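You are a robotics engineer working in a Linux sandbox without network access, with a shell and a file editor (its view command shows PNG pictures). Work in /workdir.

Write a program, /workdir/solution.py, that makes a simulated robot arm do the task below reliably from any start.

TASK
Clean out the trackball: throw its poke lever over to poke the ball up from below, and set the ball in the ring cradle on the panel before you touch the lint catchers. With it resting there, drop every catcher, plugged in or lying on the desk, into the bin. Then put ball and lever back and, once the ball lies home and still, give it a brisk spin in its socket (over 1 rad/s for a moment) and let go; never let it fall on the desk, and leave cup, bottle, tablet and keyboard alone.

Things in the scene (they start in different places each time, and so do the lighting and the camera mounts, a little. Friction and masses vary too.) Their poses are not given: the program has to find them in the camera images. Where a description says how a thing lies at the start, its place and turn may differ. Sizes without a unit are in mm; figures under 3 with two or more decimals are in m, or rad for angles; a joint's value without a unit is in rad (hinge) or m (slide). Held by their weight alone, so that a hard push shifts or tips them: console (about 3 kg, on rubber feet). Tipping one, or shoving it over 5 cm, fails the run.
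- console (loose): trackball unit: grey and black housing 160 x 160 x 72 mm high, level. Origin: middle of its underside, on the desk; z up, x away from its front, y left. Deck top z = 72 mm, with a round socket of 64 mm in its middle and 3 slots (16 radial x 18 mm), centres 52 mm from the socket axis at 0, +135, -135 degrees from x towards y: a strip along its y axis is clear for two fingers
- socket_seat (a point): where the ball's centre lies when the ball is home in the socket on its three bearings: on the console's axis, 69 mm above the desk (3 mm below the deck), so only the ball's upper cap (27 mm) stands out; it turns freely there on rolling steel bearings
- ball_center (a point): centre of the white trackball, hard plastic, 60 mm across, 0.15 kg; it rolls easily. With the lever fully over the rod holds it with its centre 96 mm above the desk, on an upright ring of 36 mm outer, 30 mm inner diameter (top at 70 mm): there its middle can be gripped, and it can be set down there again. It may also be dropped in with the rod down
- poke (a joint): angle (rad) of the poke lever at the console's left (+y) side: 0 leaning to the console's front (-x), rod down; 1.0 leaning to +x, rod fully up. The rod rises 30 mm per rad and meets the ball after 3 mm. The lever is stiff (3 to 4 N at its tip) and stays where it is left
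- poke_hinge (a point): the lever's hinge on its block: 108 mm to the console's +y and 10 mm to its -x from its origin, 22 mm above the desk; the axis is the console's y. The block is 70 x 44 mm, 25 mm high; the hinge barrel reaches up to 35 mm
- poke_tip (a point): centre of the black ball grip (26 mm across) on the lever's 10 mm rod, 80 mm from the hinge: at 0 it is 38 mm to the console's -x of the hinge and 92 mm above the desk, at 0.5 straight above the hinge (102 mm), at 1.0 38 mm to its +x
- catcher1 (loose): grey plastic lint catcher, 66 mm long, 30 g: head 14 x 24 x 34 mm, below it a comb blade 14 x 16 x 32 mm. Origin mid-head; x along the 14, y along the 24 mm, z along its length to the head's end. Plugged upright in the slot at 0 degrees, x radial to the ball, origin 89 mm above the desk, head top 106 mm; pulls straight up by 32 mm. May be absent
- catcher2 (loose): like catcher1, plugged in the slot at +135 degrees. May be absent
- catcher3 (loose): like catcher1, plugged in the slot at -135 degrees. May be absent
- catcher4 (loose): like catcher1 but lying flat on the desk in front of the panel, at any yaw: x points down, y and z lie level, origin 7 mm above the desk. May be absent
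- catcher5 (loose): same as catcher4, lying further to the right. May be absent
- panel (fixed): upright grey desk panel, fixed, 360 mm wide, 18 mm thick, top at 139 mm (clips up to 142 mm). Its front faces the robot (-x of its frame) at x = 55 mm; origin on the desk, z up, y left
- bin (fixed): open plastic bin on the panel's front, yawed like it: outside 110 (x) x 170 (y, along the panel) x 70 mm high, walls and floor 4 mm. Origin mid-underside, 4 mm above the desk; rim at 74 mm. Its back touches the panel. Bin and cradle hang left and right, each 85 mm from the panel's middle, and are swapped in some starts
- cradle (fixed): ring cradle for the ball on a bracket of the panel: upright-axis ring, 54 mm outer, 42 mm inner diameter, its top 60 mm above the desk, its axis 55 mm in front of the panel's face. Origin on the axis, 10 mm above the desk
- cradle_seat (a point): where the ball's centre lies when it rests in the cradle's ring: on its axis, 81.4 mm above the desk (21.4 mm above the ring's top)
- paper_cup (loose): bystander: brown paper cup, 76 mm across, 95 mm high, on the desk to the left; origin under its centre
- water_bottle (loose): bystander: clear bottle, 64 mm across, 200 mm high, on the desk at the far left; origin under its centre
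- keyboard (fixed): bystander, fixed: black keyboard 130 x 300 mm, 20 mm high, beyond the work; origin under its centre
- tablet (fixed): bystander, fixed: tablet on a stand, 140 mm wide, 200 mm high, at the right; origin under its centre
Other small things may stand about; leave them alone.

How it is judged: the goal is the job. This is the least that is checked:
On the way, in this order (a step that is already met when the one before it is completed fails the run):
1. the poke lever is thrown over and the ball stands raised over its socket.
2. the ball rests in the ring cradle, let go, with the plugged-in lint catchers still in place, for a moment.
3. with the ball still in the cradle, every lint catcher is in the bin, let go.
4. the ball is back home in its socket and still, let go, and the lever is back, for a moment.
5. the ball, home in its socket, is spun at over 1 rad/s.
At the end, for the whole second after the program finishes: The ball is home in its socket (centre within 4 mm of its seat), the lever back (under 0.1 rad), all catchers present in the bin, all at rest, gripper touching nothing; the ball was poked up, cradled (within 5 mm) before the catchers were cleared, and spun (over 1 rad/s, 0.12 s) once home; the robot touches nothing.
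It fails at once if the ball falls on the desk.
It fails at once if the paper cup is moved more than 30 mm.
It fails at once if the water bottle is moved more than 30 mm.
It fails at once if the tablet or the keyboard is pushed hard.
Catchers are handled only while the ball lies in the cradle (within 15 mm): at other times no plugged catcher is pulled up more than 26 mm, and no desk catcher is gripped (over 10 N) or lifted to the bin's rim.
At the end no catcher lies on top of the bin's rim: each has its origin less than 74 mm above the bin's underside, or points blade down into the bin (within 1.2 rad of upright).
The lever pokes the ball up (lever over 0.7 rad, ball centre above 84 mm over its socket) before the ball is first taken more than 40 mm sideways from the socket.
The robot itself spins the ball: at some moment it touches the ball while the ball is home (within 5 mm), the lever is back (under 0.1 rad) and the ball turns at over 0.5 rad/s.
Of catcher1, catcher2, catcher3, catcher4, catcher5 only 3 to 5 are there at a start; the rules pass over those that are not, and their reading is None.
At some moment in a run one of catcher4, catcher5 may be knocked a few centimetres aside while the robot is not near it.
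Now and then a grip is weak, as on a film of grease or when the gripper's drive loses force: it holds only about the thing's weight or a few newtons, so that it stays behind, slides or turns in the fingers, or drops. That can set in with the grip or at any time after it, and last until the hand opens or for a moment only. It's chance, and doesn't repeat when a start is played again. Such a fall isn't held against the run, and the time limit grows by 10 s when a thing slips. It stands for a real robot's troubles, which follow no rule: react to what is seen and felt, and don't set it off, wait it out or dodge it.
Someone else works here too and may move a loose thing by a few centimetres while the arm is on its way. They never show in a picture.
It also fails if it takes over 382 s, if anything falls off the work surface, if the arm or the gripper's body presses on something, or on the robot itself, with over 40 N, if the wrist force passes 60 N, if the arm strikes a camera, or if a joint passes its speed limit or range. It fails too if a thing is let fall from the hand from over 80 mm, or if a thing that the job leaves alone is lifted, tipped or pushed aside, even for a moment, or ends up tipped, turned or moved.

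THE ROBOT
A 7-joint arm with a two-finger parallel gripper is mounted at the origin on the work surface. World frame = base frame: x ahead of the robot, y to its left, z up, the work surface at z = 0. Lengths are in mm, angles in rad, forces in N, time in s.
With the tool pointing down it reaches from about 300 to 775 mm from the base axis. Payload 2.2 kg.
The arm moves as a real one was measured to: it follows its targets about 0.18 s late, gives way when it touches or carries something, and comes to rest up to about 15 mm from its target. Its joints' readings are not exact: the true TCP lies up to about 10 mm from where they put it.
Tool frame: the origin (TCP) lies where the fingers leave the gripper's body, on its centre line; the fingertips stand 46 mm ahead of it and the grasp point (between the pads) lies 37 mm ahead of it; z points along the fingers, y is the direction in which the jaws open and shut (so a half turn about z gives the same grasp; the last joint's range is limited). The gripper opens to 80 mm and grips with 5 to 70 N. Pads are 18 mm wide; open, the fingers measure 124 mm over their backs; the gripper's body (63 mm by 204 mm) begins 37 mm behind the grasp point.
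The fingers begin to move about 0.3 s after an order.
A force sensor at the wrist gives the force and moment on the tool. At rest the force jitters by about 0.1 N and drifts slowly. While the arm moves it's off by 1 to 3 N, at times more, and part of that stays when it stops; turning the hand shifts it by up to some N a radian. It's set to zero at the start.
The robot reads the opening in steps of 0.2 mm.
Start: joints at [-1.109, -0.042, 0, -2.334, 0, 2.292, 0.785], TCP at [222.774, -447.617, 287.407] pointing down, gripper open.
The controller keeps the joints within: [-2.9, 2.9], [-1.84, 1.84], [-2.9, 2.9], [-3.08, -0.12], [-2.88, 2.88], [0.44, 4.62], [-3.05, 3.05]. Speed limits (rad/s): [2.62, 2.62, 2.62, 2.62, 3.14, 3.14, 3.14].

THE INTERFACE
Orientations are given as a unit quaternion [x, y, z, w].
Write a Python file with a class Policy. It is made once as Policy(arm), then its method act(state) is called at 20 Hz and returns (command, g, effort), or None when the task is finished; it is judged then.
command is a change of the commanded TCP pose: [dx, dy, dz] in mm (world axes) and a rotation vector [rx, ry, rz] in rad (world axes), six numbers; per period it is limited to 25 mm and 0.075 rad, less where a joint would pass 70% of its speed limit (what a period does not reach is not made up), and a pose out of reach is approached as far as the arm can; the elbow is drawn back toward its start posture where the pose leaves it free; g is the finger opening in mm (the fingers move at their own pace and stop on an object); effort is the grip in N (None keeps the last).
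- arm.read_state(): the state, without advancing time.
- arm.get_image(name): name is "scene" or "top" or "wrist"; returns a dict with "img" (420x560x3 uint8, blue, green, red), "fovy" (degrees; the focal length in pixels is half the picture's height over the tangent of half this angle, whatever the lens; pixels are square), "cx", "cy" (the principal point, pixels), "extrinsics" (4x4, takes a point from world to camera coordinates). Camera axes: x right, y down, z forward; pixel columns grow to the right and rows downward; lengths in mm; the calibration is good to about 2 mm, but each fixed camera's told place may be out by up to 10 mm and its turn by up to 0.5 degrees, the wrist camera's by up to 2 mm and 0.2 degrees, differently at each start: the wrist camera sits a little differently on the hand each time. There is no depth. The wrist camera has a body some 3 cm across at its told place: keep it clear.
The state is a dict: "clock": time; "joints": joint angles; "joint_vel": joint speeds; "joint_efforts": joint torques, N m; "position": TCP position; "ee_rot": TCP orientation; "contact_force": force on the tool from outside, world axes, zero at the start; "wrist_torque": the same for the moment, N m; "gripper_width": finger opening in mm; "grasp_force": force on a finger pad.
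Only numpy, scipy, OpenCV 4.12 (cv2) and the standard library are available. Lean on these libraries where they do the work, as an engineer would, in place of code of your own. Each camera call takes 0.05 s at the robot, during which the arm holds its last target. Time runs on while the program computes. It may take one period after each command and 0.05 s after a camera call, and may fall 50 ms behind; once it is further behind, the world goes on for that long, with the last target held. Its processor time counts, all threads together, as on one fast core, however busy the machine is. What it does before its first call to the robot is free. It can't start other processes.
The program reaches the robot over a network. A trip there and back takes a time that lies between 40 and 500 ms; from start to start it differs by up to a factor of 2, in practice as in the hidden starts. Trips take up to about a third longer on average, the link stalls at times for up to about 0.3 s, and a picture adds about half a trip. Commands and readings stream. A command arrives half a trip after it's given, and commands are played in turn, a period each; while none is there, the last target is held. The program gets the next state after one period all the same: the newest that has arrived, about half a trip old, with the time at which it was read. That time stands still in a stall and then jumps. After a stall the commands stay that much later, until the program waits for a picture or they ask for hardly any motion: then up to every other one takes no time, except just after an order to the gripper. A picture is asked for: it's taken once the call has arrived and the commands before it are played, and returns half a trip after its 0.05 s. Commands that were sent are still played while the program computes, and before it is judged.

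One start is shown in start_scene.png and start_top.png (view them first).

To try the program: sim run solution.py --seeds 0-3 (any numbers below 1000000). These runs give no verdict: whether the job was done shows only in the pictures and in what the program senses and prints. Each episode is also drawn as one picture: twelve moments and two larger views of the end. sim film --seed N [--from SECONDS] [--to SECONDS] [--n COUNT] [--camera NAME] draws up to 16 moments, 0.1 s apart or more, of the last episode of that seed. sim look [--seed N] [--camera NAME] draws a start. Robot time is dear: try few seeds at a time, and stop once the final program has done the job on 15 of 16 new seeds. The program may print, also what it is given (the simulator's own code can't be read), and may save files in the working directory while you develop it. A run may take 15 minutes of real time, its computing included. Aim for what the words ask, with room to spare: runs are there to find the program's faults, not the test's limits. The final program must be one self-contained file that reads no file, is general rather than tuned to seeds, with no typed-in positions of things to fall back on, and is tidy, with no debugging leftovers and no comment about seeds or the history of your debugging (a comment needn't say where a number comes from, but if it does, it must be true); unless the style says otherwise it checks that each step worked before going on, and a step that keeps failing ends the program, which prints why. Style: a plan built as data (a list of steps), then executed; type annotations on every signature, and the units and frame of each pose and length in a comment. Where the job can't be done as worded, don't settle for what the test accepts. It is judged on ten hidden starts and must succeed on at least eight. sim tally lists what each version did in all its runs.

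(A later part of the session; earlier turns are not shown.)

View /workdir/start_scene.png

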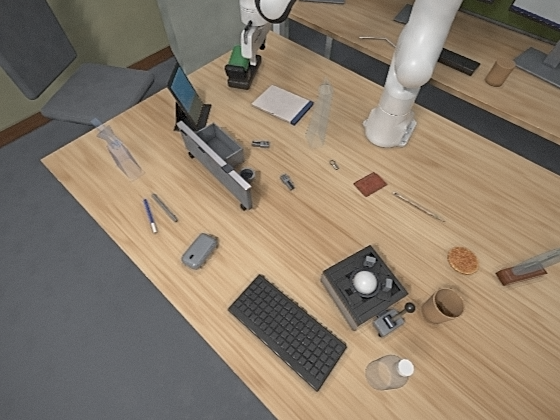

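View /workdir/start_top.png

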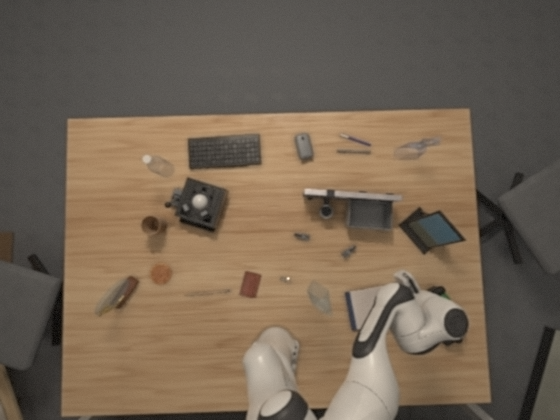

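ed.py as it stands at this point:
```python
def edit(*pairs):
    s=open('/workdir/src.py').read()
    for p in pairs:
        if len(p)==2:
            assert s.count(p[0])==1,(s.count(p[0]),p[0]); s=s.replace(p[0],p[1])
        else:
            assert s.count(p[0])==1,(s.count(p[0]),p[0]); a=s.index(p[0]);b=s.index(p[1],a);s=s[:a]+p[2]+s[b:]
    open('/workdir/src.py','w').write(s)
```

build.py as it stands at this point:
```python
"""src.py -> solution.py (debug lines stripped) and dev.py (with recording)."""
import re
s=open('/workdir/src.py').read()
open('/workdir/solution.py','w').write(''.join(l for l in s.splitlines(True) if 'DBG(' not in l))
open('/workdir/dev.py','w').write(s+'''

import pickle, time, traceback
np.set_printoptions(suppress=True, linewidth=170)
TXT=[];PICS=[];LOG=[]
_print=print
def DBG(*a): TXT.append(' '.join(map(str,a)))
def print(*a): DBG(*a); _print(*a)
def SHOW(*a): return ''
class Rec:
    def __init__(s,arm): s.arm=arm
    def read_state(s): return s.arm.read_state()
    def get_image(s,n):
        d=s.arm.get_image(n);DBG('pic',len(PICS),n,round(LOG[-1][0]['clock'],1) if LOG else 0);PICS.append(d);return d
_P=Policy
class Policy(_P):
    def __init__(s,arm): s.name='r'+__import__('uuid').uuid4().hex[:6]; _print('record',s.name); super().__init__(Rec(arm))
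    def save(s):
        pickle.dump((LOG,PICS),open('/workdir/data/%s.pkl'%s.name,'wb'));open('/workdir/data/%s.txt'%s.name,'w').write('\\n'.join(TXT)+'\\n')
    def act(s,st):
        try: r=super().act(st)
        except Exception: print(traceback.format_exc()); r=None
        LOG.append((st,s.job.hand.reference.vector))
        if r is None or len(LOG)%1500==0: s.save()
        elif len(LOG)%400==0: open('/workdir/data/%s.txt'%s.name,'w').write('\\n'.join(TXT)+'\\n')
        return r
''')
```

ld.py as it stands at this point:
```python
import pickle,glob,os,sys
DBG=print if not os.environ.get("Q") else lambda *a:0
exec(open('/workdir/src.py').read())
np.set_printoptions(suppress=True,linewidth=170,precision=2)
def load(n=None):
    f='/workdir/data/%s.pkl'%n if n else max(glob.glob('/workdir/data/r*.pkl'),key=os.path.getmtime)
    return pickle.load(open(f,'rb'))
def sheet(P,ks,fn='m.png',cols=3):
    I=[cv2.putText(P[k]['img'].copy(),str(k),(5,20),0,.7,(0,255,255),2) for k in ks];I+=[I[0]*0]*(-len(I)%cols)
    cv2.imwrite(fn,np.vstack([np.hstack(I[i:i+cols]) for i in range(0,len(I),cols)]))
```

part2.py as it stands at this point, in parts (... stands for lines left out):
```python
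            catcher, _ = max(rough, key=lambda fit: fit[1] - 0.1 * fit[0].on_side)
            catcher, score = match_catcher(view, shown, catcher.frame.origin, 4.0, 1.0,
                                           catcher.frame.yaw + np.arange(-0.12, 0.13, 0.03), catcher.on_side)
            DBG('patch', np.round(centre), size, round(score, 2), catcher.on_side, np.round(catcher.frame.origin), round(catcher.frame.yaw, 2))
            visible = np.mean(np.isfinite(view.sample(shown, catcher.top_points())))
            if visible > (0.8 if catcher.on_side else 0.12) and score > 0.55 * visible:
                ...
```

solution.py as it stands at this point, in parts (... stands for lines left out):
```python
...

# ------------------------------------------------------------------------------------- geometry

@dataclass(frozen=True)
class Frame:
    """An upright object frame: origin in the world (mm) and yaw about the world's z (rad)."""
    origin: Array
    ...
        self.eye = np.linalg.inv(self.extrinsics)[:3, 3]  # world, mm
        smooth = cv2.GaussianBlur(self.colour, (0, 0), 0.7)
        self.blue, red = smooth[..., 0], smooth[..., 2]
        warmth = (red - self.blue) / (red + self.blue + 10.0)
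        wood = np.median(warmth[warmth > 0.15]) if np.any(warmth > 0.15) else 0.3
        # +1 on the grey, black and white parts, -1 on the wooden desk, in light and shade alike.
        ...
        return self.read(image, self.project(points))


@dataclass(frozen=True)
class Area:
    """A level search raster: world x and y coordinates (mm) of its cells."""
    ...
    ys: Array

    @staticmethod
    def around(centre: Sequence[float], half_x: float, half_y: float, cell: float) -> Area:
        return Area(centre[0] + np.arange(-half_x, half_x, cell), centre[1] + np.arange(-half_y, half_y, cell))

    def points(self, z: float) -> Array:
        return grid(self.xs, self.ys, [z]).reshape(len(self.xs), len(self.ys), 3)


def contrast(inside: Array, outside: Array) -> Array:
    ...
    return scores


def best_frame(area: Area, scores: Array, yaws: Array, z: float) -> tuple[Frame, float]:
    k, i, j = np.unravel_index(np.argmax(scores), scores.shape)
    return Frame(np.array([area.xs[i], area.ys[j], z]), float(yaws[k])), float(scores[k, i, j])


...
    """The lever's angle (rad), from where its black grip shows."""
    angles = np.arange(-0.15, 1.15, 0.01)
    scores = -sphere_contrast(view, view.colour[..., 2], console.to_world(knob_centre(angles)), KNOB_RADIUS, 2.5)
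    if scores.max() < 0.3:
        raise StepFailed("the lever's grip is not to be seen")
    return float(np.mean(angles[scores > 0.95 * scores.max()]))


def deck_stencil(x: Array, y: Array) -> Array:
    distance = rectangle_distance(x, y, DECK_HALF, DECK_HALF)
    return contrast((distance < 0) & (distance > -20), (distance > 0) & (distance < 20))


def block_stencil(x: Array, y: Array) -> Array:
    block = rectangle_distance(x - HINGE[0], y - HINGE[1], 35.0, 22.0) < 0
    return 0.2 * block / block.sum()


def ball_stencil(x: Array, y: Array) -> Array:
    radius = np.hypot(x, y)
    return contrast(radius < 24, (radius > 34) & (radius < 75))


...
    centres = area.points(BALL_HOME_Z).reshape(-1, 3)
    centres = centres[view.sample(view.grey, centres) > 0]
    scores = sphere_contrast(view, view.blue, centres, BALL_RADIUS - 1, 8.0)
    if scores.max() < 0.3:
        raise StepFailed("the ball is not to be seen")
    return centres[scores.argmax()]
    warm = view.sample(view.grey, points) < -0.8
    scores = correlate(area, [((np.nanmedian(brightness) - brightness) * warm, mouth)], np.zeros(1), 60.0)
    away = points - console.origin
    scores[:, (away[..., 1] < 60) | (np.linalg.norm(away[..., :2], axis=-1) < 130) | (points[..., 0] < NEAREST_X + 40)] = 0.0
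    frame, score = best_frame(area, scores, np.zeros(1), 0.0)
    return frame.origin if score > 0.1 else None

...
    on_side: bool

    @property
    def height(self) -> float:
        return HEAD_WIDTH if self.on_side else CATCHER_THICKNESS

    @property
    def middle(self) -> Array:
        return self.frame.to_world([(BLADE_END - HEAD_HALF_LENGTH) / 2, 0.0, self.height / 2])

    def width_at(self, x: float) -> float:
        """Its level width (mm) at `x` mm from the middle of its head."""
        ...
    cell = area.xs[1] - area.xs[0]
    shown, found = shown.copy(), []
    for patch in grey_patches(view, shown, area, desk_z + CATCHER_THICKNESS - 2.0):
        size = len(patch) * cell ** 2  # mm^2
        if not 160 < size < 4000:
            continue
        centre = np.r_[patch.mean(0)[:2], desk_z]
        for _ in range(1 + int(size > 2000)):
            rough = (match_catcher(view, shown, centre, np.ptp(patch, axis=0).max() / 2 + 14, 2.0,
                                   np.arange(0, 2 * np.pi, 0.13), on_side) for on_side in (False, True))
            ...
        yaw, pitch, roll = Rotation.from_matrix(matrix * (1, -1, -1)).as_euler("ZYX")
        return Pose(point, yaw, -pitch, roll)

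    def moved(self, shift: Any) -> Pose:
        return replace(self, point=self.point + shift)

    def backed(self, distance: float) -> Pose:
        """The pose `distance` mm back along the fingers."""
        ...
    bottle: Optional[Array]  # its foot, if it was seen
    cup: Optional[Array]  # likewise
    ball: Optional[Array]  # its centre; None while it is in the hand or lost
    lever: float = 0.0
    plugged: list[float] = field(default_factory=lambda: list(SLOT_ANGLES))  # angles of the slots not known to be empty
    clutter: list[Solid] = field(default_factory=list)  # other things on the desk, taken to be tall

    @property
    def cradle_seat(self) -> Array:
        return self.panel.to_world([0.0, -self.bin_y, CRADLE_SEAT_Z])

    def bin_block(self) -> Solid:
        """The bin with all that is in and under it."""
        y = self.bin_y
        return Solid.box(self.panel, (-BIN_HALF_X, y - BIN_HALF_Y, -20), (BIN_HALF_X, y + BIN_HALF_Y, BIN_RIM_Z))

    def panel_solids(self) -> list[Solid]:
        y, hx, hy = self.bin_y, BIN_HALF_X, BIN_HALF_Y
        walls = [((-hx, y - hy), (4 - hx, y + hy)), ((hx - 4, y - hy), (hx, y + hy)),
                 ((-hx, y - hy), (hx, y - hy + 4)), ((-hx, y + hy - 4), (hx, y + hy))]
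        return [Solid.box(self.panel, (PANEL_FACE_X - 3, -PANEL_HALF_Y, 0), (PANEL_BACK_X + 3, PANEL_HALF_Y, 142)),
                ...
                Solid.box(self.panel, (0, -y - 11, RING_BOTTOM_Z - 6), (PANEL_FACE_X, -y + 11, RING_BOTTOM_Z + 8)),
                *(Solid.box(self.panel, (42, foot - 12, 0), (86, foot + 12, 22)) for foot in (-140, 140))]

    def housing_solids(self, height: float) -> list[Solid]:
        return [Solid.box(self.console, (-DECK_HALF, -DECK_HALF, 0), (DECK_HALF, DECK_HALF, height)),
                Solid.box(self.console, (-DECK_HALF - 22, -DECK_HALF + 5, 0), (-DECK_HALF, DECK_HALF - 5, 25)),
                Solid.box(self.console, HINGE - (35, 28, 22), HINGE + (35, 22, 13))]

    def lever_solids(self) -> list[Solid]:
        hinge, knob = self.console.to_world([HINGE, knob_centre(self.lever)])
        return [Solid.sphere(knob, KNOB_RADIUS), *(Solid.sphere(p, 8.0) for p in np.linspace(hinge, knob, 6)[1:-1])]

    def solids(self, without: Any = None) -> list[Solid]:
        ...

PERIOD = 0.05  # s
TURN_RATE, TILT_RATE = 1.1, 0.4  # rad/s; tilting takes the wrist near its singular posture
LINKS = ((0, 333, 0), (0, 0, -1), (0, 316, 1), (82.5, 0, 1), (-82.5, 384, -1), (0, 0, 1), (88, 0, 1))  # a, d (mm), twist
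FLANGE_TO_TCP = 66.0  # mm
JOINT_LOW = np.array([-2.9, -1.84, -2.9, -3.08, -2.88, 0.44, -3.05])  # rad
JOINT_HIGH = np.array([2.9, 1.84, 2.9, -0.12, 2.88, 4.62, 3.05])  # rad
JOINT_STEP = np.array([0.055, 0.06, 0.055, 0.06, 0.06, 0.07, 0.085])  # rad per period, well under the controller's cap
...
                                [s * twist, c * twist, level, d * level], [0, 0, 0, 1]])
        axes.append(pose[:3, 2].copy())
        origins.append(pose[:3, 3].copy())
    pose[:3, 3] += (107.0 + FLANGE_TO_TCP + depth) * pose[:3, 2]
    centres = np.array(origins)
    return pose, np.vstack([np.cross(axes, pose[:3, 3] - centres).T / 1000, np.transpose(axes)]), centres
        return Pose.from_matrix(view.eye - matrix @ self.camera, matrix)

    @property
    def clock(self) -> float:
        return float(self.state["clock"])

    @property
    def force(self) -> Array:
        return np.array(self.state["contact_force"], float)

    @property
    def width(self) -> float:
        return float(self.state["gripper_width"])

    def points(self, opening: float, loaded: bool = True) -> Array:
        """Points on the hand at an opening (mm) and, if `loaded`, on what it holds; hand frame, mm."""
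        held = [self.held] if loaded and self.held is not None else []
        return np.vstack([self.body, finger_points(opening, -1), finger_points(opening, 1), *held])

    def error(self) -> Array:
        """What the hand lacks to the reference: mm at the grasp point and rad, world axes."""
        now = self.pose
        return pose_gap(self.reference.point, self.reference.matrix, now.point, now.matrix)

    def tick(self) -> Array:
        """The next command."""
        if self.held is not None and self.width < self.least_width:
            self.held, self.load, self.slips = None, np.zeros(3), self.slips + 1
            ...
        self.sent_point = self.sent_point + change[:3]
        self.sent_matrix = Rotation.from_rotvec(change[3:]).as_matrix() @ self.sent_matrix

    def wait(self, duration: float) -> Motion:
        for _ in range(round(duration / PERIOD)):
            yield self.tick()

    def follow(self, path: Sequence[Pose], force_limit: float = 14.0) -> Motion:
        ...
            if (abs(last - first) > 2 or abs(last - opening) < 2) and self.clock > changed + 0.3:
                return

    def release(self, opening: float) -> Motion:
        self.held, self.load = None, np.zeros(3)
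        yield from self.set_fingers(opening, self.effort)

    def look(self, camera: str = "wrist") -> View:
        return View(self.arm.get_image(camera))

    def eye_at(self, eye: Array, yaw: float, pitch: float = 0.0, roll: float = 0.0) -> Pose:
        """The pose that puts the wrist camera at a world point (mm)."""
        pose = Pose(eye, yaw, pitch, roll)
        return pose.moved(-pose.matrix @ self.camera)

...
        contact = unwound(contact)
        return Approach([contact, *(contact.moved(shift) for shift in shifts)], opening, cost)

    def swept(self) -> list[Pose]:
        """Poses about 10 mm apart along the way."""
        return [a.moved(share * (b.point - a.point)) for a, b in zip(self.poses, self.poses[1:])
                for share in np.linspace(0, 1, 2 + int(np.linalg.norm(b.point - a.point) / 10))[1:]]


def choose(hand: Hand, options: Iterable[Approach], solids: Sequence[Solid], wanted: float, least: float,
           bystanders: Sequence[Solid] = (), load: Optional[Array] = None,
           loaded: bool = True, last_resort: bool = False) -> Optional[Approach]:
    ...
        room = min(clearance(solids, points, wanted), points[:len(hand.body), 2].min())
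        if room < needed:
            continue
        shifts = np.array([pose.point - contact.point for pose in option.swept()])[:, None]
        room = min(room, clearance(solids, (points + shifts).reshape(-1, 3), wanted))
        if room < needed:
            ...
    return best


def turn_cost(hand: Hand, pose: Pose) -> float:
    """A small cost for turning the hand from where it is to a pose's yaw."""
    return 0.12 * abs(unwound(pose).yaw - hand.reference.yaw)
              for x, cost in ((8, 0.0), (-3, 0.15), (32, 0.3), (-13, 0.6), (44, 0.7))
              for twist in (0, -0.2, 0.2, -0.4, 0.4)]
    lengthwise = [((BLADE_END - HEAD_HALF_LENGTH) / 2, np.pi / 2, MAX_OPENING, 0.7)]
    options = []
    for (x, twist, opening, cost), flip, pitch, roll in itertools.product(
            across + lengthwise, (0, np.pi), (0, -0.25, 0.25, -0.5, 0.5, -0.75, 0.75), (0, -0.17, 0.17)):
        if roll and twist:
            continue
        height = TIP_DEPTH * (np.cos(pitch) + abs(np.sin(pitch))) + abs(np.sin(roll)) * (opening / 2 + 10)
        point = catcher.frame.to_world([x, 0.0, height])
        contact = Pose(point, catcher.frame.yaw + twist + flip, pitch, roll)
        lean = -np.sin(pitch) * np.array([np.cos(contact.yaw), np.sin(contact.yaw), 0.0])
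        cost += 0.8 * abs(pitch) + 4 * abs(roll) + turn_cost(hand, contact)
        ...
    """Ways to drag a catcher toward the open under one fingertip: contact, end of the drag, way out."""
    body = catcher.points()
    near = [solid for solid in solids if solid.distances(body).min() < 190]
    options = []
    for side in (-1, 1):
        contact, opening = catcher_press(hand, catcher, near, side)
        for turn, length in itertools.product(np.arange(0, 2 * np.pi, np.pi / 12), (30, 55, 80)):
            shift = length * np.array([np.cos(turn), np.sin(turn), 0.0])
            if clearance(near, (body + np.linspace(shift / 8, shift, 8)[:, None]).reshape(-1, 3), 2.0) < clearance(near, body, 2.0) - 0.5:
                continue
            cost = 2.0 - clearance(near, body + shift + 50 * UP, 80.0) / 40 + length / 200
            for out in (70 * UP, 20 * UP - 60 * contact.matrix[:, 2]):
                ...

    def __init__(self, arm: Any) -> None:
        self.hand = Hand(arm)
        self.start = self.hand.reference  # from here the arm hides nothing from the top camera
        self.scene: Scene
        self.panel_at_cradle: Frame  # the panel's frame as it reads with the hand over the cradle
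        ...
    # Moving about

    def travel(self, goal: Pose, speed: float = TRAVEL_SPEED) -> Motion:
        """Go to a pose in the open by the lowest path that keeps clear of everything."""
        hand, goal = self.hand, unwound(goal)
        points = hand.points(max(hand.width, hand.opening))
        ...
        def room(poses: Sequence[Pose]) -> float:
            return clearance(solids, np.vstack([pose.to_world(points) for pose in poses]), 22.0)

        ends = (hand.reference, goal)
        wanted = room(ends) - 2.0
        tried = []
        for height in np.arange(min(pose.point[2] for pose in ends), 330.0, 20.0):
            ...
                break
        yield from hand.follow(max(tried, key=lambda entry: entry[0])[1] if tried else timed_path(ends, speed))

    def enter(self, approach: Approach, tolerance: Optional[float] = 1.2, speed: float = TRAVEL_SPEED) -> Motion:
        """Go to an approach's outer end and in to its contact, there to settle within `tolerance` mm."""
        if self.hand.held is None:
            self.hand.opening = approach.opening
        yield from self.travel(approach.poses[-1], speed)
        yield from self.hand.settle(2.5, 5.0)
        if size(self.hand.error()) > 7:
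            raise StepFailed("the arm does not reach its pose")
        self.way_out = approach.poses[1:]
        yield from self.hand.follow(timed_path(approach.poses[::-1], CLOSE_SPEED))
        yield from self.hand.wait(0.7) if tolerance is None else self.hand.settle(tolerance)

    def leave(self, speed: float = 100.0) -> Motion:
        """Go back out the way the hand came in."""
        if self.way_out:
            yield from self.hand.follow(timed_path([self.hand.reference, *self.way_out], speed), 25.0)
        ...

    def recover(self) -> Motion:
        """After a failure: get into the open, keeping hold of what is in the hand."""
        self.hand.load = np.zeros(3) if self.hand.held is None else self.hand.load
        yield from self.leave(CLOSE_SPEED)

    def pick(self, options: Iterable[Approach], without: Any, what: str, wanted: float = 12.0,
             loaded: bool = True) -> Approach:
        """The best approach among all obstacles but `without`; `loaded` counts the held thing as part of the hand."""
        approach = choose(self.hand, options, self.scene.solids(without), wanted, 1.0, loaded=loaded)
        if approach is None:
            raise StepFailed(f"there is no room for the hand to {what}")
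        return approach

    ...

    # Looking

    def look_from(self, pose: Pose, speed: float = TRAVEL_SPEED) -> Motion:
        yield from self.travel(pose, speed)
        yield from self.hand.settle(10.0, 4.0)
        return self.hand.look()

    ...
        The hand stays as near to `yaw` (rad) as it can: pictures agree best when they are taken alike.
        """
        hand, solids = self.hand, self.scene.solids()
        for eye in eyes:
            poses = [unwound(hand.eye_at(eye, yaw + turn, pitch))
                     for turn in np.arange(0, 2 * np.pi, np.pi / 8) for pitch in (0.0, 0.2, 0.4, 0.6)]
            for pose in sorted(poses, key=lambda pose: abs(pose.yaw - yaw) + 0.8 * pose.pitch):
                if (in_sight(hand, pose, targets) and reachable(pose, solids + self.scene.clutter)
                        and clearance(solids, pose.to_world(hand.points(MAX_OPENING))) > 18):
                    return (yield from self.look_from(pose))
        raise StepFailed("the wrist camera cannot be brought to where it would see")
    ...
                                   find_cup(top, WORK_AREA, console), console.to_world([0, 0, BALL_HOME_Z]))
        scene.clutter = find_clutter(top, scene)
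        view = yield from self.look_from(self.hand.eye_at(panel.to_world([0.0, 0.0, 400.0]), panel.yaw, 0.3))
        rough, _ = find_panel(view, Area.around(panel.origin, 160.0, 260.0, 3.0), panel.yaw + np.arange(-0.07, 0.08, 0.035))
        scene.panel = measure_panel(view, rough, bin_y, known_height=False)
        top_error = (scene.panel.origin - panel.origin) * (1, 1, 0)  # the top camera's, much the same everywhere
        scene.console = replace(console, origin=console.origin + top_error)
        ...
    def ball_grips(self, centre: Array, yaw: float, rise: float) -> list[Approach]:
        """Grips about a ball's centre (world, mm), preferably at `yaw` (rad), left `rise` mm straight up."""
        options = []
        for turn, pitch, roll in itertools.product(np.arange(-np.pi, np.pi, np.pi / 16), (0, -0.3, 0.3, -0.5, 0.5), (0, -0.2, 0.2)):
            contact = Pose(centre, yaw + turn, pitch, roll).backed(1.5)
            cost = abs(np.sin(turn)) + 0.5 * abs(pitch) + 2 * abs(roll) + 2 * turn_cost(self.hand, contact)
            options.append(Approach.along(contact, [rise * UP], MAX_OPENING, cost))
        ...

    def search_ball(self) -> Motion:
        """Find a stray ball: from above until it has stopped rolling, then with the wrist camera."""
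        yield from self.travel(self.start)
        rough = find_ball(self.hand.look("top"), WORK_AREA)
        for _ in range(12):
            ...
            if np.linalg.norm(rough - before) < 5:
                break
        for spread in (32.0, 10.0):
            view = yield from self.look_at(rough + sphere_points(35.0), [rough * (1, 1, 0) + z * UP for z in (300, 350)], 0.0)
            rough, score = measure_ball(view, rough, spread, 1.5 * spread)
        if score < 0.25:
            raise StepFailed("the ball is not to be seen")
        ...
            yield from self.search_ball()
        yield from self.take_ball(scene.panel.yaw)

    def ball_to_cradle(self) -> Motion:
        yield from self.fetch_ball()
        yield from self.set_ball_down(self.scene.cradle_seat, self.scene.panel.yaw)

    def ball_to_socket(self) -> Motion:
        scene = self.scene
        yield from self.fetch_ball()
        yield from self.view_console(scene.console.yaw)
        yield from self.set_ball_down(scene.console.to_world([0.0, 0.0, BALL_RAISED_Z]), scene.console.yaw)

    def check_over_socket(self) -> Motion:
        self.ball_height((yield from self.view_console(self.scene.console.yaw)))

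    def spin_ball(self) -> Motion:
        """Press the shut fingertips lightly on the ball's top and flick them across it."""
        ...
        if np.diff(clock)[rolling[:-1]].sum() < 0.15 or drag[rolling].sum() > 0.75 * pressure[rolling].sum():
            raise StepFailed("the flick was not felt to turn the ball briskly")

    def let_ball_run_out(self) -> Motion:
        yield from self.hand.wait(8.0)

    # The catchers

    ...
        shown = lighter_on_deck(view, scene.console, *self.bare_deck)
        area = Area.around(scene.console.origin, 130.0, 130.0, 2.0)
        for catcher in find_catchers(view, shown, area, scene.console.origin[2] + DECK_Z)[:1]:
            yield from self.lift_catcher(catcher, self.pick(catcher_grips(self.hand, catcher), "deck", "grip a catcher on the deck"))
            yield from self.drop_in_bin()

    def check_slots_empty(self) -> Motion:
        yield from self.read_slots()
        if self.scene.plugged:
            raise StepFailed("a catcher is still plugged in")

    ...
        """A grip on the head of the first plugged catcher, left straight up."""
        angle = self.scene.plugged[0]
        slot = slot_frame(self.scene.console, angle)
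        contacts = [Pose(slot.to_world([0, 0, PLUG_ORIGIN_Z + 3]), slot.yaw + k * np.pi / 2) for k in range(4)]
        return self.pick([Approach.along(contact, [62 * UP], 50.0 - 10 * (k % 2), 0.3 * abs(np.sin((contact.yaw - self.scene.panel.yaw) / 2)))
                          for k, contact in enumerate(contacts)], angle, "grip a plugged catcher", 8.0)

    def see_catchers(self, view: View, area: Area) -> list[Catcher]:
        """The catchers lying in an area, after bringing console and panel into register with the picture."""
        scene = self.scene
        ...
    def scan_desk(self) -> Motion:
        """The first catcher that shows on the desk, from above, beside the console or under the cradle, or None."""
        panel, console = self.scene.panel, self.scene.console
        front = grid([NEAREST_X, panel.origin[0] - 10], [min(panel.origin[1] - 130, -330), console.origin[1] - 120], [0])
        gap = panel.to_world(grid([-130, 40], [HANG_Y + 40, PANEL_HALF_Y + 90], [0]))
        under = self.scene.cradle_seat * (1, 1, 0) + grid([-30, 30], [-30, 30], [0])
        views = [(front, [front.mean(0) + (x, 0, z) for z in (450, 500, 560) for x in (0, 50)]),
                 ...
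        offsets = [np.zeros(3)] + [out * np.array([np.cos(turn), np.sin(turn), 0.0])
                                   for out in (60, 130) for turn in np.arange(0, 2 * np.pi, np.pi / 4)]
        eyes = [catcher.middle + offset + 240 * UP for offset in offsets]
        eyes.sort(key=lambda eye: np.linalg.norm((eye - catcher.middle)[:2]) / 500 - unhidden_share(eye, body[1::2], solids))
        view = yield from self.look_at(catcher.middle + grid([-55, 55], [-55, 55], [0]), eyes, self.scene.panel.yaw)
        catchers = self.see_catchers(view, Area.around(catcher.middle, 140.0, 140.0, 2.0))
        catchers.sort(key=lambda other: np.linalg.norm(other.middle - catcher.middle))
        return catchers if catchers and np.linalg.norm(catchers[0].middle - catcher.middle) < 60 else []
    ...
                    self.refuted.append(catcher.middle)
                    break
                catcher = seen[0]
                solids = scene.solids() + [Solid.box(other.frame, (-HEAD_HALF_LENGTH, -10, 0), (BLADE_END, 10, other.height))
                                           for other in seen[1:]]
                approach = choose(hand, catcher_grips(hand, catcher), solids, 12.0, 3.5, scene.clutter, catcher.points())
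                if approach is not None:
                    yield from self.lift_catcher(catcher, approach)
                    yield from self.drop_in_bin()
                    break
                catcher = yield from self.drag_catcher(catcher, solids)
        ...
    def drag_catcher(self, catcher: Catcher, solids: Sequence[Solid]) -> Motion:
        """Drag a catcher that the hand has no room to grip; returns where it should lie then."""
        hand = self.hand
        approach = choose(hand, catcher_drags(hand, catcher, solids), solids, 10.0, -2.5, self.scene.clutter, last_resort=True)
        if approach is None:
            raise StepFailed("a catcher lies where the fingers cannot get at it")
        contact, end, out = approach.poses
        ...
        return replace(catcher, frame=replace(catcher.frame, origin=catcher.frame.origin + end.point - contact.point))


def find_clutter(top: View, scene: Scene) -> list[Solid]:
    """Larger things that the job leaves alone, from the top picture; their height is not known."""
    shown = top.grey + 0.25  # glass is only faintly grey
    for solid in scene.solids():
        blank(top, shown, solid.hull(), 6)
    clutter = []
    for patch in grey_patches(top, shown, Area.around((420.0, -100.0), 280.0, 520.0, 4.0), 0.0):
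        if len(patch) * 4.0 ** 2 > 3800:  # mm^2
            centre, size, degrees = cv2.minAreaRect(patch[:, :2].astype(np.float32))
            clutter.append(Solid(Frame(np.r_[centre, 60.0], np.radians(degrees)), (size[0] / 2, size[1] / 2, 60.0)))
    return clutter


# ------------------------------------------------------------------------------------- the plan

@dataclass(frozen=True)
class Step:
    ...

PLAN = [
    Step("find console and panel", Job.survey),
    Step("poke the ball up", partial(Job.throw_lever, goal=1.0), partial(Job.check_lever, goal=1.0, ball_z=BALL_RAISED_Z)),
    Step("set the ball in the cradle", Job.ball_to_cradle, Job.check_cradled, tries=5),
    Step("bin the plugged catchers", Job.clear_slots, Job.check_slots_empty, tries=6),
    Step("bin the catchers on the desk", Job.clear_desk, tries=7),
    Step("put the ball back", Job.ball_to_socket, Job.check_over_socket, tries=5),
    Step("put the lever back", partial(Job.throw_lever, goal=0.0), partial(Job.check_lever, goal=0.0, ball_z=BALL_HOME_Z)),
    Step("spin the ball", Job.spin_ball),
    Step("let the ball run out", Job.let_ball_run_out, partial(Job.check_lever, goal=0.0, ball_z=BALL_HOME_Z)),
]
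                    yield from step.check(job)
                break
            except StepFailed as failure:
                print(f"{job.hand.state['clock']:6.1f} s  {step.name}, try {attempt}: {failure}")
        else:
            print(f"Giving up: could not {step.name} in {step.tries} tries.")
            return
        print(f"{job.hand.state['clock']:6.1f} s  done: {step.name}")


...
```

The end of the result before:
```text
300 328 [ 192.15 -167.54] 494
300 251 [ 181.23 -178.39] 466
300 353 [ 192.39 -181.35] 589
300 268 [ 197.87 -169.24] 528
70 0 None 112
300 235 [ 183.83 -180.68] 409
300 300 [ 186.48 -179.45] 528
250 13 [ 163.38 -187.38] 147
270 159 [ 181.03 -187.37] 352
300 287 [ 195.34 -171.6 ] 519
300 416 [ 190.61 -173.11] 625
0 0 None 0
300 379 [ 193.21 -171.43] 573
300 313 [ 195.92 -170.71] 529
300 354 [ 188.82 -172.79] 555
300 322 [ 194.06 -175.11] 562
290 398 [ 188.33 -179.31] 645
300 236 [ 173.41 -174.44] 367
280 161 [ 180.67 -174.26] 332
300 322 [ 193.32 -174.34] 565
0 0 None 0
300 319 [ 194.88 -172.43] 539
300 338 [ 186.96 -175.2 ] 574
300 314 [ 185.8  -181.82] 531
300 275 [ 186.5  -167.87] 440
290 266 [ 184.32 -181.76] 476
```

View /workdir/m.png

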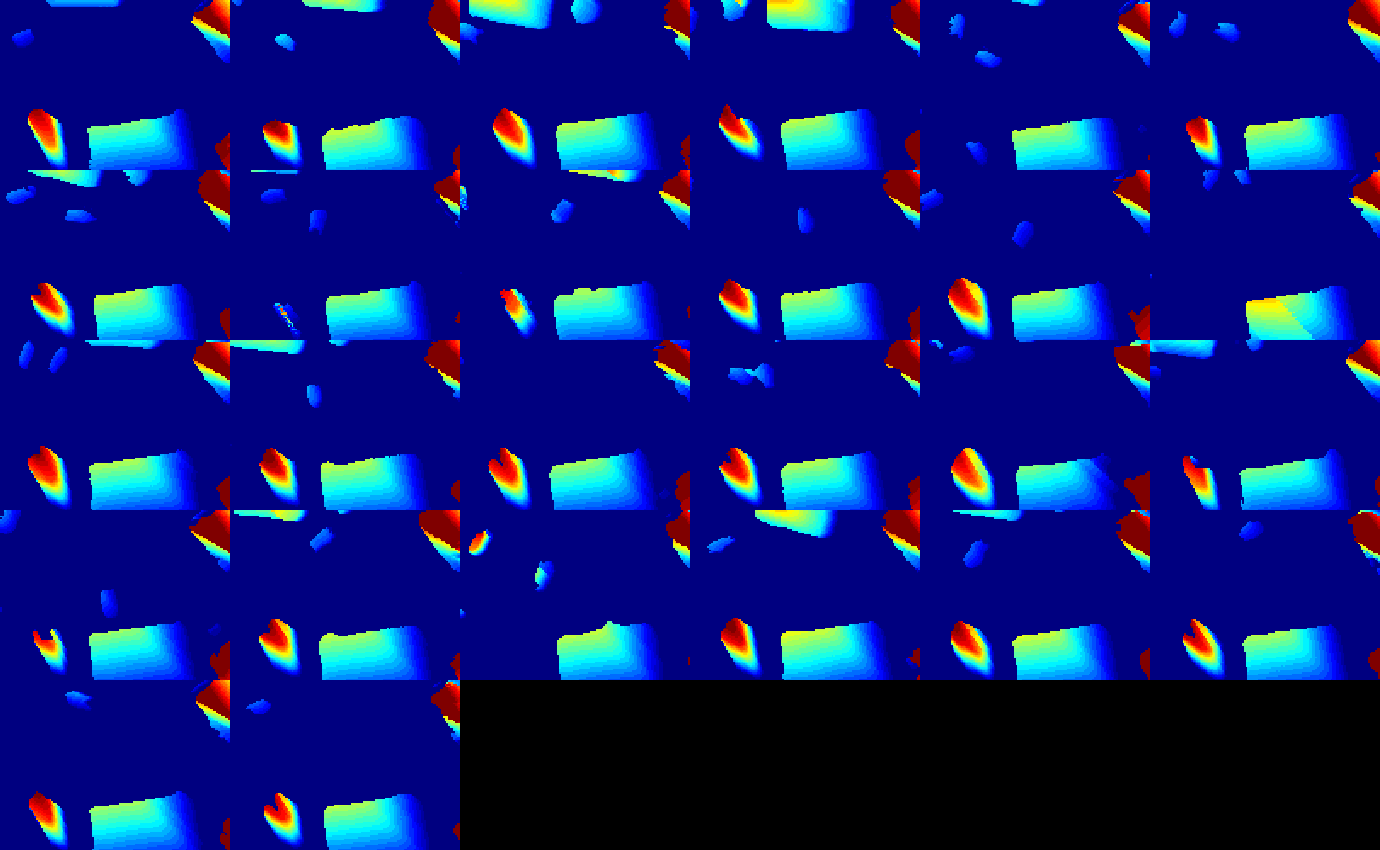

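```bash
cd /workdir && python3 - <<'E'
from ed import edit
edit(
('warmth = self.warmth = (red','warmth = (red'),
('def find_clutter(','# ------------------------------------------------------------------------------------- the plan','''def find_clutter(top: View, scene: Scene) -> list[Solid]:
    """Boxes of a guessed height around the larger unlisted things in the top picture, and the keep-out strip."""
    shown = top.grey + 0.25  # glass is only faintly grey
    for solid in scene.solids():
        blank(top, shown, solid.hull(), 6)
    clutter = [KEEP_OUT]
    for patch in grey_patches(top, shown, Area.around((420.0, -100.0), 280.0, 520.0, 4.0), 0.0):
        if len(patch) * 4.0 ** 2 > 3800:  # mm^2
            centre, sides, degrees = cv2.minAreaRect(patch[:, :2].astype(np.float32))
            clutter.append(Solid(Frame(np.r_[centre, 60.0], np.radians(degrees)), np.r_[sides, 120.0] / 2))
    DBG('clutter', [(np.round(c.frame.origin), np.round(c.half)) for c in clutter])
    return clutter


'''),
('''@dataclass
class Scene:''','''# Glass hardly shows in the pictures, so the strip of desk beside the base counts as full of tall things.
KEEP_OUT = Solid.box(Frame(np.zeros(3), 0.0), (-200, -800, 0), (NEAREST_X - 70, 800, 260))  # world, mm


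@dataclass
class Scene:'''),
('''    plugged: list[float] = field(default_factory=lambda: list(SLOT_ANGLES))  # angles of the slots not known to be empty
    clutter: list[Solid] = field(default_factory=list)  # other things on the desk, taken to be tall
''','''    plugged: list[float] = field(default_factory=lambda: list(SLOT_ANGLES))  # slots not known to be empty
    clutter: list[Solid] = field(default_factory=list)  # where other things are or may be
'''),
('''    def error(self) -> Array:''','''    def intrusion(self, pose: Pose, clutter: Sequence[Solid]) -> float:
        """By how much (mm) the hand, or the wrist joint behind it, comes too near to the clutter at a pose."""
        axis = pose.matrix[:, 2]
        inward = np.cross(axis, np.cross(axis, pose.point * (1, 1, 0)))  # across the hand, toward the base
        wrist = pose.point - (GRASP_DEPTH + FLANGE_TO_TCP + FLANGE_LENGTH) * axis
        wrist += LINKS[-1][0] * inward / np.linalg.norm(inward)
        return max(15.0 - clearance(clutter, pose.to_world(self.body), 15.0),
                   75.0 - clearance(clutter, wrist[None], 75.0))

    def error(self) -> Array:'''),
('''LINKS = ((0, 333, 0), (0, 0, -1), (0, 316, 1), (82.5, 0, 1), (-82.5, 384, -1), (0, 0, 1), (88, 0, 1))  # a, d (mm), twist
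FLANGE_TO_TCP = 66.0  # mm
''','''# Modified Denavit-Hartenberg rows: a and d (mm), and the twist in quarter turns.
LINKS = ((0, 333, 0), (0, 0, -1), (0, 316, 1), (82.5, 0, 1), (-82.5, 384, -1), (0, 0, 1), (88, 0, 1))
FLANGE_LENGTH, FLANGE_TO_TCP = 107.0, 66.0  # mm: from the last joint to the flange, from there to the TCP
'''),
('(107.0 + FLANGE_TO_TCP + depth)','(FLANGE_LENGTH + FLANGE_TO_TCP + depth)'),
('def choose(','def turn_cost(','''def choose(hand: Hand, options: Iterable[Approach], solids: Sequence[Solid], clutter: Sequence[Solid],
           wanted: float, least: float, load: Optional[Array] = None,
           loaded: bool = True, last_resort: bool = False) -> Optional[Approach]:
    """The best reachable approach, weighing its cost against the room (mm) it leaves below `wanted`.

    None if no approach leaves `least` mm. `load` is world points (mm) that leave with the hand.
    """
    best, best_cost = None, np.inf
    for option in sorted(options, key=lambda option: option.cost):
        if option.cost >= best_cost:
            break
        contact = option.poses[0]
        needed = max(least, wanted * (1 - (best_cost - option.cost) / 3))
        points = contact.to_world(hand.points(option.opening, loaded))
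        room = min(clearance(solids, points, wanted), points[:len(hand.body), 2].min())
        if room < needed:
            continue
        shifts = np.array([pose.point - contact.point for pose in option.swept()])
        room = min(room, clearance(solids, swept(points, shifts), wanted))
        if room < needed or load is not None and scrapes(solids, load, shifts, 3.0):
            continue
        cost = option.cost + 3 * (1 - room / wanted) + max(hand.intrusion(pose, clutter) for pose in option.poses) / 10
        if cost < best_cost and all(reachable(pose, solids, last_resort) for pose in (contact, option.poses[-1])):
            best, best_cost = option, cost
            DBG('  option', np.round(best.poses[0].vector, 2), best.opening, round(best.cost, 2), 'room', round(room, 1), 'total', round(cost, 2))
    return best


'''),
('''    def swept(self) -> list[Pose]:''','''    def waypoints(self) -> list[Pose]:'''),
('for pose in option.swept()])','for pose in option.waypoints()])'),
('''def choose(hand''','''def swept(points: Array, shifts: Array) -> Array:
    """The world points at each of the shifts (both mm)."""
    return (points + shifts[:, None]).reshape(-1, 3)


def scrapes(solids: Sequence[Solid], points: Array, shifts: Array, enough: float) -> bool:
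    """Whether the shifts bring world points within `enough` of a solid, and nearer than they were (all mm)."""
    return clearance(solids, swept(points, shifts), enough) < clearance(solids, points, enough) - 0.5


def choose(hand'''),
('''            if clearance(near, (body + np.linspace(shift / 8, shift, 8)[:, None]).reshape(-1, 3), 2.0) < clearance(near, body, 2.0) - 0.5:''','''            if scrapes(near, body, np.linspace(shift / 8, shift, 8), 2.0):'''),
('''        ends = (hand.reference, goal)
''','''    def enter(''','''        def intrusion(poses: Sequence[Pose]) -> float:
            return max(hand.intrusion(pose, self.scene.clutter) for pose in poses)

        ends = (hand.reference, goal)
        wanted, allowed = room(ends) - 2.0, intrusion(ends) + 2.0
        tried = []
        for height in np.arange(min(pose.point[2] for pose in ends), 330.0, 20.0):
            raised = [pose.moved(max(height - pose.point[2], 0.0) * UP) for pose in ends]
            path = timed_path([ends[0], *raised, goal], speed)
            middle = [pose for pose in path[::2]
                      if min(np.linalg.norm((pose.point - end.point)[:2]) for end in ends) > 50]
            margins = [room(path[::2]) - wanted, allowed - intrusion(path[::2])]
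            margins += [room(middle) - 20.0, 2.0 - intrusion(middle)] if middle else []
            tried.append((min(margins), path))
            if min(margins) >= 0:
                break
        yield from hand.follow(max(tried, key=lambda entry: entry[0])[1] if tried else timed_path(ends, speed))

'''),
('tolerance: Optional[float] = 1.2','tolerance: float = 1.2'),
('yield from self.hand.wait(0.7) if tolerance is None else self.hand.settle(tolerance)','yield from self.hand.settle(tolerance)'),
('''        self.hand.load = np.zeros(3) if self.hand.held is None else self.hand.load
''','''        if self.hand.held is None:
            self.hand.load = np.zeros(3)
'''),
('''        """The best approach among all obstacles but `without`; `loaded` counts the held thing as part of the hand."""
        approach = choose(self.hand, options, self.scene.solids(without), wanted, 1.0, loaded=loaded)
''','''        """The best approach among all obstacles but `without`; `loaded` counts the held thing as part of the hand."""
        scene = self.scene
        approach = choose(self.hand, options, scene.solids(without), scene.clutter, wanted, 1.0, loaded=loaded)
'''),
('''    def look_from(self, pose: Pose, speed: float = TRAVEL_SPEED) -> Motion:
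''','''    def look_from(self, pose: Pose, speed: float = TRAVEL_SPEED) -> Motion:
        """Travel to a pose at `speed` (mm/s); returns the wrist picture from there."""
'''),
('''        for eye in eyes:
            poses = [unwound(hand.eye_at''','''        for allowed, eye in itertools.product((0.0, 15.0), eyes):  # mm of intrusion
            poses = [unwound(hand.eye_at'''),
('''                if (in_sight(hand, pose, targets) and reachable(pose, solids + self.scene.clutter)
                        and clearance''','''                if (in_sight(hand, pose, targets) and hand.intrusion(pose, self.scene.clutter) <= allowed
                        and reachable(pose, solids)
                        and clearance'''),
('''                solids = scene.solids() + [Solid.box(other.frame, (-HEAD_HALF_LENGTH, -10, 0), (BLADE_END, 10, other.height))
                                           for other in seen[1:]]
                approach = choose(hand, catcher_grips(hand, catcher), solids, 12.0, 3.5, scene.clutter, catcher.points())
''','''                solids = scene.solids() + [
                    Solid.box(other.frame, (-HEAD_HALF_LENGTH, -10, 0), (BLADE_END, 10, other.height))
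                    for other in seen[1:]]
                grips = catcher_grips(hand, catcher)
                approach = choose(hand, grips, solids, scene.clutter, 12.0, 3.5, catcher.points())
'''),
('''        approach = choose(hand, catcher_drags(hand, catcher, solids), solids, 10.0, -2.5, self.scene.clutter, last_resort=True)
''','''        drags = catcher_drags(hand, catcher, solids)
        approach = choose(hand, drags, solids, self.scene.clutter, 10.0, -2.5, last_resort=True)
'''),
('''        self.start = self.hand.reference  # from here the arm hides nothing from the top camera''','''        self.parked = self.hand.reference.moved(50 * UP)  # from here the arm hides nothing from the top camera'''),
('self.travel(self.start)','self.travel(self.parked)'),
('''    def eye_at(self, eye: Array, yaw: float, pitch: float = 0.0, roll: float = 0.0) -> Pose:
        """The pose that puts the wrist camera at a world point (mm)."""
        pose = Pose(eye, yaw, pitch, roll)''','''    def eye_at(self, eye: Array, yaw: float, pitch: float = 0.0) -> Pose:
        """The pose with the given angles (rad) that puts the wrist camera at a world point (mm)."""
        pose = Pose(eye, yaw, pitch)'''),
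# long lines
('''    scores[:, (away[..., 1] < 60) | (np.linalg.norm(away[..., :2], axis=-1) < 130) | (points[..., 0] < NEAREST_X + 40)] = 0.0
''','''    beside = (away[..., 1] > 60) & (np.linalg.norm(away[..., :2], axis=-1) > 130) & (points[..., 0] > NEAREST_X + 40)
    scores[:, ~beside] = 0.0
'''),
('''        rough, _ = find_panel(view, Area.around(panel.origin, 160.0, 260.0, 3.0), panel.yaw + np.arange(-0.07, 0.08, 0.035))
''','''        yaws = panel.yaw + np.arange(-0.07, 0.08, 0.035)
        rough, _ = find_panel(view, Area.around(panel.origin, 160.0, 260.0, 3.0), yaws)
'''),
('''        for turn, pitch, roll in itertools.product(np.arange(-np.pi, np.pi, np.pi / 16), (0, -0.3, 0.3, -0.5, 0.5), (0, -0.2, 0.2)):
''','''        turns = np.arange(-np.pi, np.pi, np.pi / 16)
        for turn, pitch, roll in itertools.product(turns, (0, -0.3, 0.3, -0.5, 0.5), (0, -0.2, 0.2)):
'''),
('''            view = yield from self.look_at(rough + sphere_points(35.0), [rough * (1, 1, 0) + z * UP for z in (300, 350)], 0.0)
''','''            eyes = [rough * (1, 1, 0) + z * UP for z in (300, 350)]
            view = yield from self.look_at(rough + sphere_points(35.0), eyes, 0.0)
'''),
('''            yield from self.lift_catcher(catcher, self.pick(catcher_grips(self.hand, catcher), "deck", "grip a catcher on the deck"))
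''','''            approach = self.pick(catcher_grips(self.hand, catcher), "deck", "grip a catcher on the deck")
            yield from self.lift_catcher(catcher, approach)
'''),
('''        contacts = [Pose(slot.to_world([0, 0, PLUG_ORIGIN_Z + 3])''','''    def see_catchers''','''        options = []
        for quarter, opening in enumerate((50.0, 40.0, 50.0, 40.0)):  # across the head's 24 and 14 mm in turn
            contact = Pose(slot.to_world([0, 0, PLUG_ORIGIN_Z + 3]), slot.yaw + quarter * np.pi / 2)
            cost = 0.3 * abs(np.sin((contact.yaw - self.scene.panel.yaw) / 2))
            options.append(Approach.along(contact, [62 * UP], opening, cost))
        return self.pick(options, angle, "grip a plugged catcher", 8.0)

'''),
('''        front = grid([NEAREST_X, panel.origin[0] - 10], [min(panel.origin[1] - 130, -330), console.origin[1] - 120], [0])
''','''        right, left = min(panel.origin[1] - 130, -330), console.origin[1] - 120  # world y, mm
        front = grid([NEAREST_X, panel.origin[0] - 10], [right, left], [0])
'''),
('''        eyes.sort(key=lambda eye: np.linalg.norm((eye - catcher.middle)[:2]) / 500 - unhidden_share(eye, body[1::2], solids))
''','''        eyes.sort(key=lambda eye: np.linalg.norm((eye - catcher.middle)[:2]) / 500
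                  - unhidden_share(eye, body[1::2], solids))
'''),
('''    Step("poke the ball up", partial(Job.throw_lever, goal=1.0), partial''','''    Step("poke the ball up", partial(Job.throw_lever, goal=1.0),
         partial'''),
('''    Step("put the lever back", partial(Job.throw_lever, goal=0.0), partial''','''    Step("put the lever back", partial(Job.throw_lever, goal=0.0),
         partial'''),
('''        size = len(patch) * cell ** 2  # mm^2
        if not 160 < size < 4000:''','''        covered = len(patch) * cell ** 2  # mm^2
        if not 160 < covered < 4000:'''),
('int(size > 2000)','int(covered > 2000)'),
("np.round(centre), size, round","np.round(centre), covered, round"),
('''    if scores.max() < 0.3:
        raise StepFailed("the ball is not''','''    if scores.max(initial=0.0) < 0.3:
        raise StepFailed("the ball is not'''),
# docstrings
('''def best_frame(area: Area, scores: Array, yaws: Array, z: float) -> tuple[Frame, float]:
''','''def best_frame(area: Area, scores: Array, yaws: Array, z: float) -> tuple[Frame, float]:
    """The frame, with its origin at height z (mm), that scores highest, and its score."""
'''),
('''    def points(self, z: float) -> Array:
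''','''    def points(self, z: float) -> Array:
        """World points [x, y] (mm) of its cells at height z."""
'''),
('''    def around(centre: Sequence[float], half_x: float, half_y: float, cell: float) -> Area:
''','''    def around(centre: Sequence[float], half_x: float, half_y: float, cell: float) -> Area:
        """The raster of the given half sizes and cell size about a world point; all mm."""
'''),
('''def deck_stencil(x: Array, y: Array) -> Array:
''','''def deck_stencil(x: Array, y: Array) -> Array:
    """The deck's border against its surroundings; console frame, mm."""
'''),
('''def block_stencil(x: Array, y: Array) -> Array:
''','''def block_stencil(x: Array, y: Array) -> Array:
    """The lever's block; console frame, mm."""
'''),
('''def ball_stencil(x: Array, y: Array) -> Array:
''','''def ball_stencil(x: Array, y: Array) -> Array:
    """The ball against the deck; console frame, mm."""
'''),
('''    def height(self) -> float:
''','''    def height(self) -> float:
        """Height (mm) of its upper face over what it lies on."""
'''),
('''    def middle(self) -> Array:
''','''    def middle(self) -> Array:
        """The middle of its whole length; world, mm."""
'''),
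('''    def moved(self, shift: Any) -> Pose:
''','''    def moved(self, shift: Any) -> Pose:
        """The pose shifted by a world vector (mm)."""
'''),
('''    def cradle_seat(self) -> Array:
''','''    def cradle_seat(self) -> Array:
        """The centre of a ball in the cradle; world, mm."""
'''),
('''    def panel_solids(self) -> list[Solid]:
''','''    def panel_solids(self) -> list[Solid]:
        """Panel, bin walls and floor, ring, bracket and feet; the corners are in the panel frame, mm."""
'''),
('''    def housing_solids(self, height: float) -> list[Solid]:
''','''    def housing_solids(self, height: float) -> list[Solid]:
        """Housing up to `height`, its front ledge and the lever's block; console frame, mm."""
'''),
('''    def lever_solids(self) -> list[Solid]:
''','''    def lever_solids(self) -> list[Solid]:
        """The lever's grip and rod, as spheres (radii in mm)."""
'''),
('''    def clock(self) -> float:
''','''    def clock(self) -> float:
        """The time (s) of the newest reading."""
'''),
('''    def force(self) -> Array:
''','''    def force(self) -> Array:
        """The force on the tool; N, world axes."""
'''),
('''    def width(self) -> float:
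''','''    def width(self) -> float:
        """The measured finger opening (mm)."""
'''),
('''    def wait(self, duration: float) -> Motion:
''','''    def wait(self, duration: float) -> Motion:
        """Hold the reference for `duration` s."""
'''),
('''    def release(self, opening: float) -> Motion:
''','''    def release(self, opening: float) -> Motion:
        """Let go by opening the fingers to `opening` mm."""
'''),
('''        """The next command."""''','''        """The next command: a shift of the TCP (mm) and a rotation vector (rad), world axes."""'''),
('''        """Go back out the way the hand came in."""''','''        """Go back out the way the hand came in, at `speed` (mm/s)."""'''),
('''        """Go to a pose in the open by the lowest path that keeps clear of everything."""''','''        """Go to a pose in the open at `speed` (mm/s), by the lowest path that keeps clear of everything."""'''),
("""{job.hand.state['clock']:6.1f} s  {step""","""{job.hand.clock:6.1f} s  {step"""),
("""{job.hand.state['clock']:6.1f} s  done""","""{job.hand.clock:6.1f} s  done"""),
('''    lever: float = 0.0
''','''    lever: float = 0.0  # its angle
'''),
('''    def ball_to_cradle(self) -> Motion:
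''','''    def ball_to_cradle(self) -> Motion:
        """Carry the ball to the cradle."""
'''),
('''    def ball_to_socket(self) -> Motion:
''','''    def ball_to_socket(self) -> Motion:
        """Carry the ball back onto the raised rod."""
'''),
('''    def check_over_socket(self) -> Motion:
''','''    def check_over_socket(self) -> Motion:
        """The ball must lie on the socket's axis."""
'''),
('''    def let_ball_run_out(self) -> Motion:
''','''    def let_ball_run_out(self) -> Motion:
        """Give the spinning ball time to come to rest."""
'''),
('''    def check_slots_empty(self) -> Motion:
''','''    def check_slots_empty(self) -> Motion:
        """No slot may hold a catcher."""
'''),
)
E
python3 build.py; awk 'length>120{print NR": "length}' solution.py; python3 -m pyflakes solution.py 2>&1 | head
cat > t15.py <<'E'
from ld import *
import time
class A:
    def __init__(s,L,P): s.L,s.P=L,P
    def read_state(s): return s.L[0][0]
    def get_image(s,n): return s.P[0]
L,P=load('r8bbbf6');h=Hand(A(L,P))
err=[]
for st,ref in L[::20]:
    h.state=st;p=h.pose;T,_,C=kinematics(np.array(st['joints']),GRASP_DEPTH)
    axis=p.matrix[:,2];inw=np.cross(axis,np.cross(axis,p.point*(1,1,0)));w=p.point-210*axis+88*inw/np.linalg.norm(inw)
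    err.append(np.linalg.norm(w-C[4]))
print(np.percentile(err,[50,90,100]))
t=time.time();[h.intrusion(p,[KEEP_OUT]*3) for _ in range(100)];print((time.time()-t)*10,'ms')
print(h.camera)
for x,y in((330,-200),(350,-310),(400,-180),(310,-100)):
  print(x,y,[round(h.intrusion(Pose(np.array([x,y,9.]),0.,pt),[KEEP_OUT])) for pt in (-.5,-.25,0,.25,.5)])
E
Q=1 python3 t15.py
```

```text
[  2.89  24.18 137.68]
0.28956174850463867 ms
[ 81.57 -16.67 -84.17]
330 -200 [0, 0, 40, 89, 129]
350 -310 [0, 0, 11, 60, 100]
400 -180 [0, 0, 0, 24, 64]
310 -100 [0, 14, 69, 118, 158]
```

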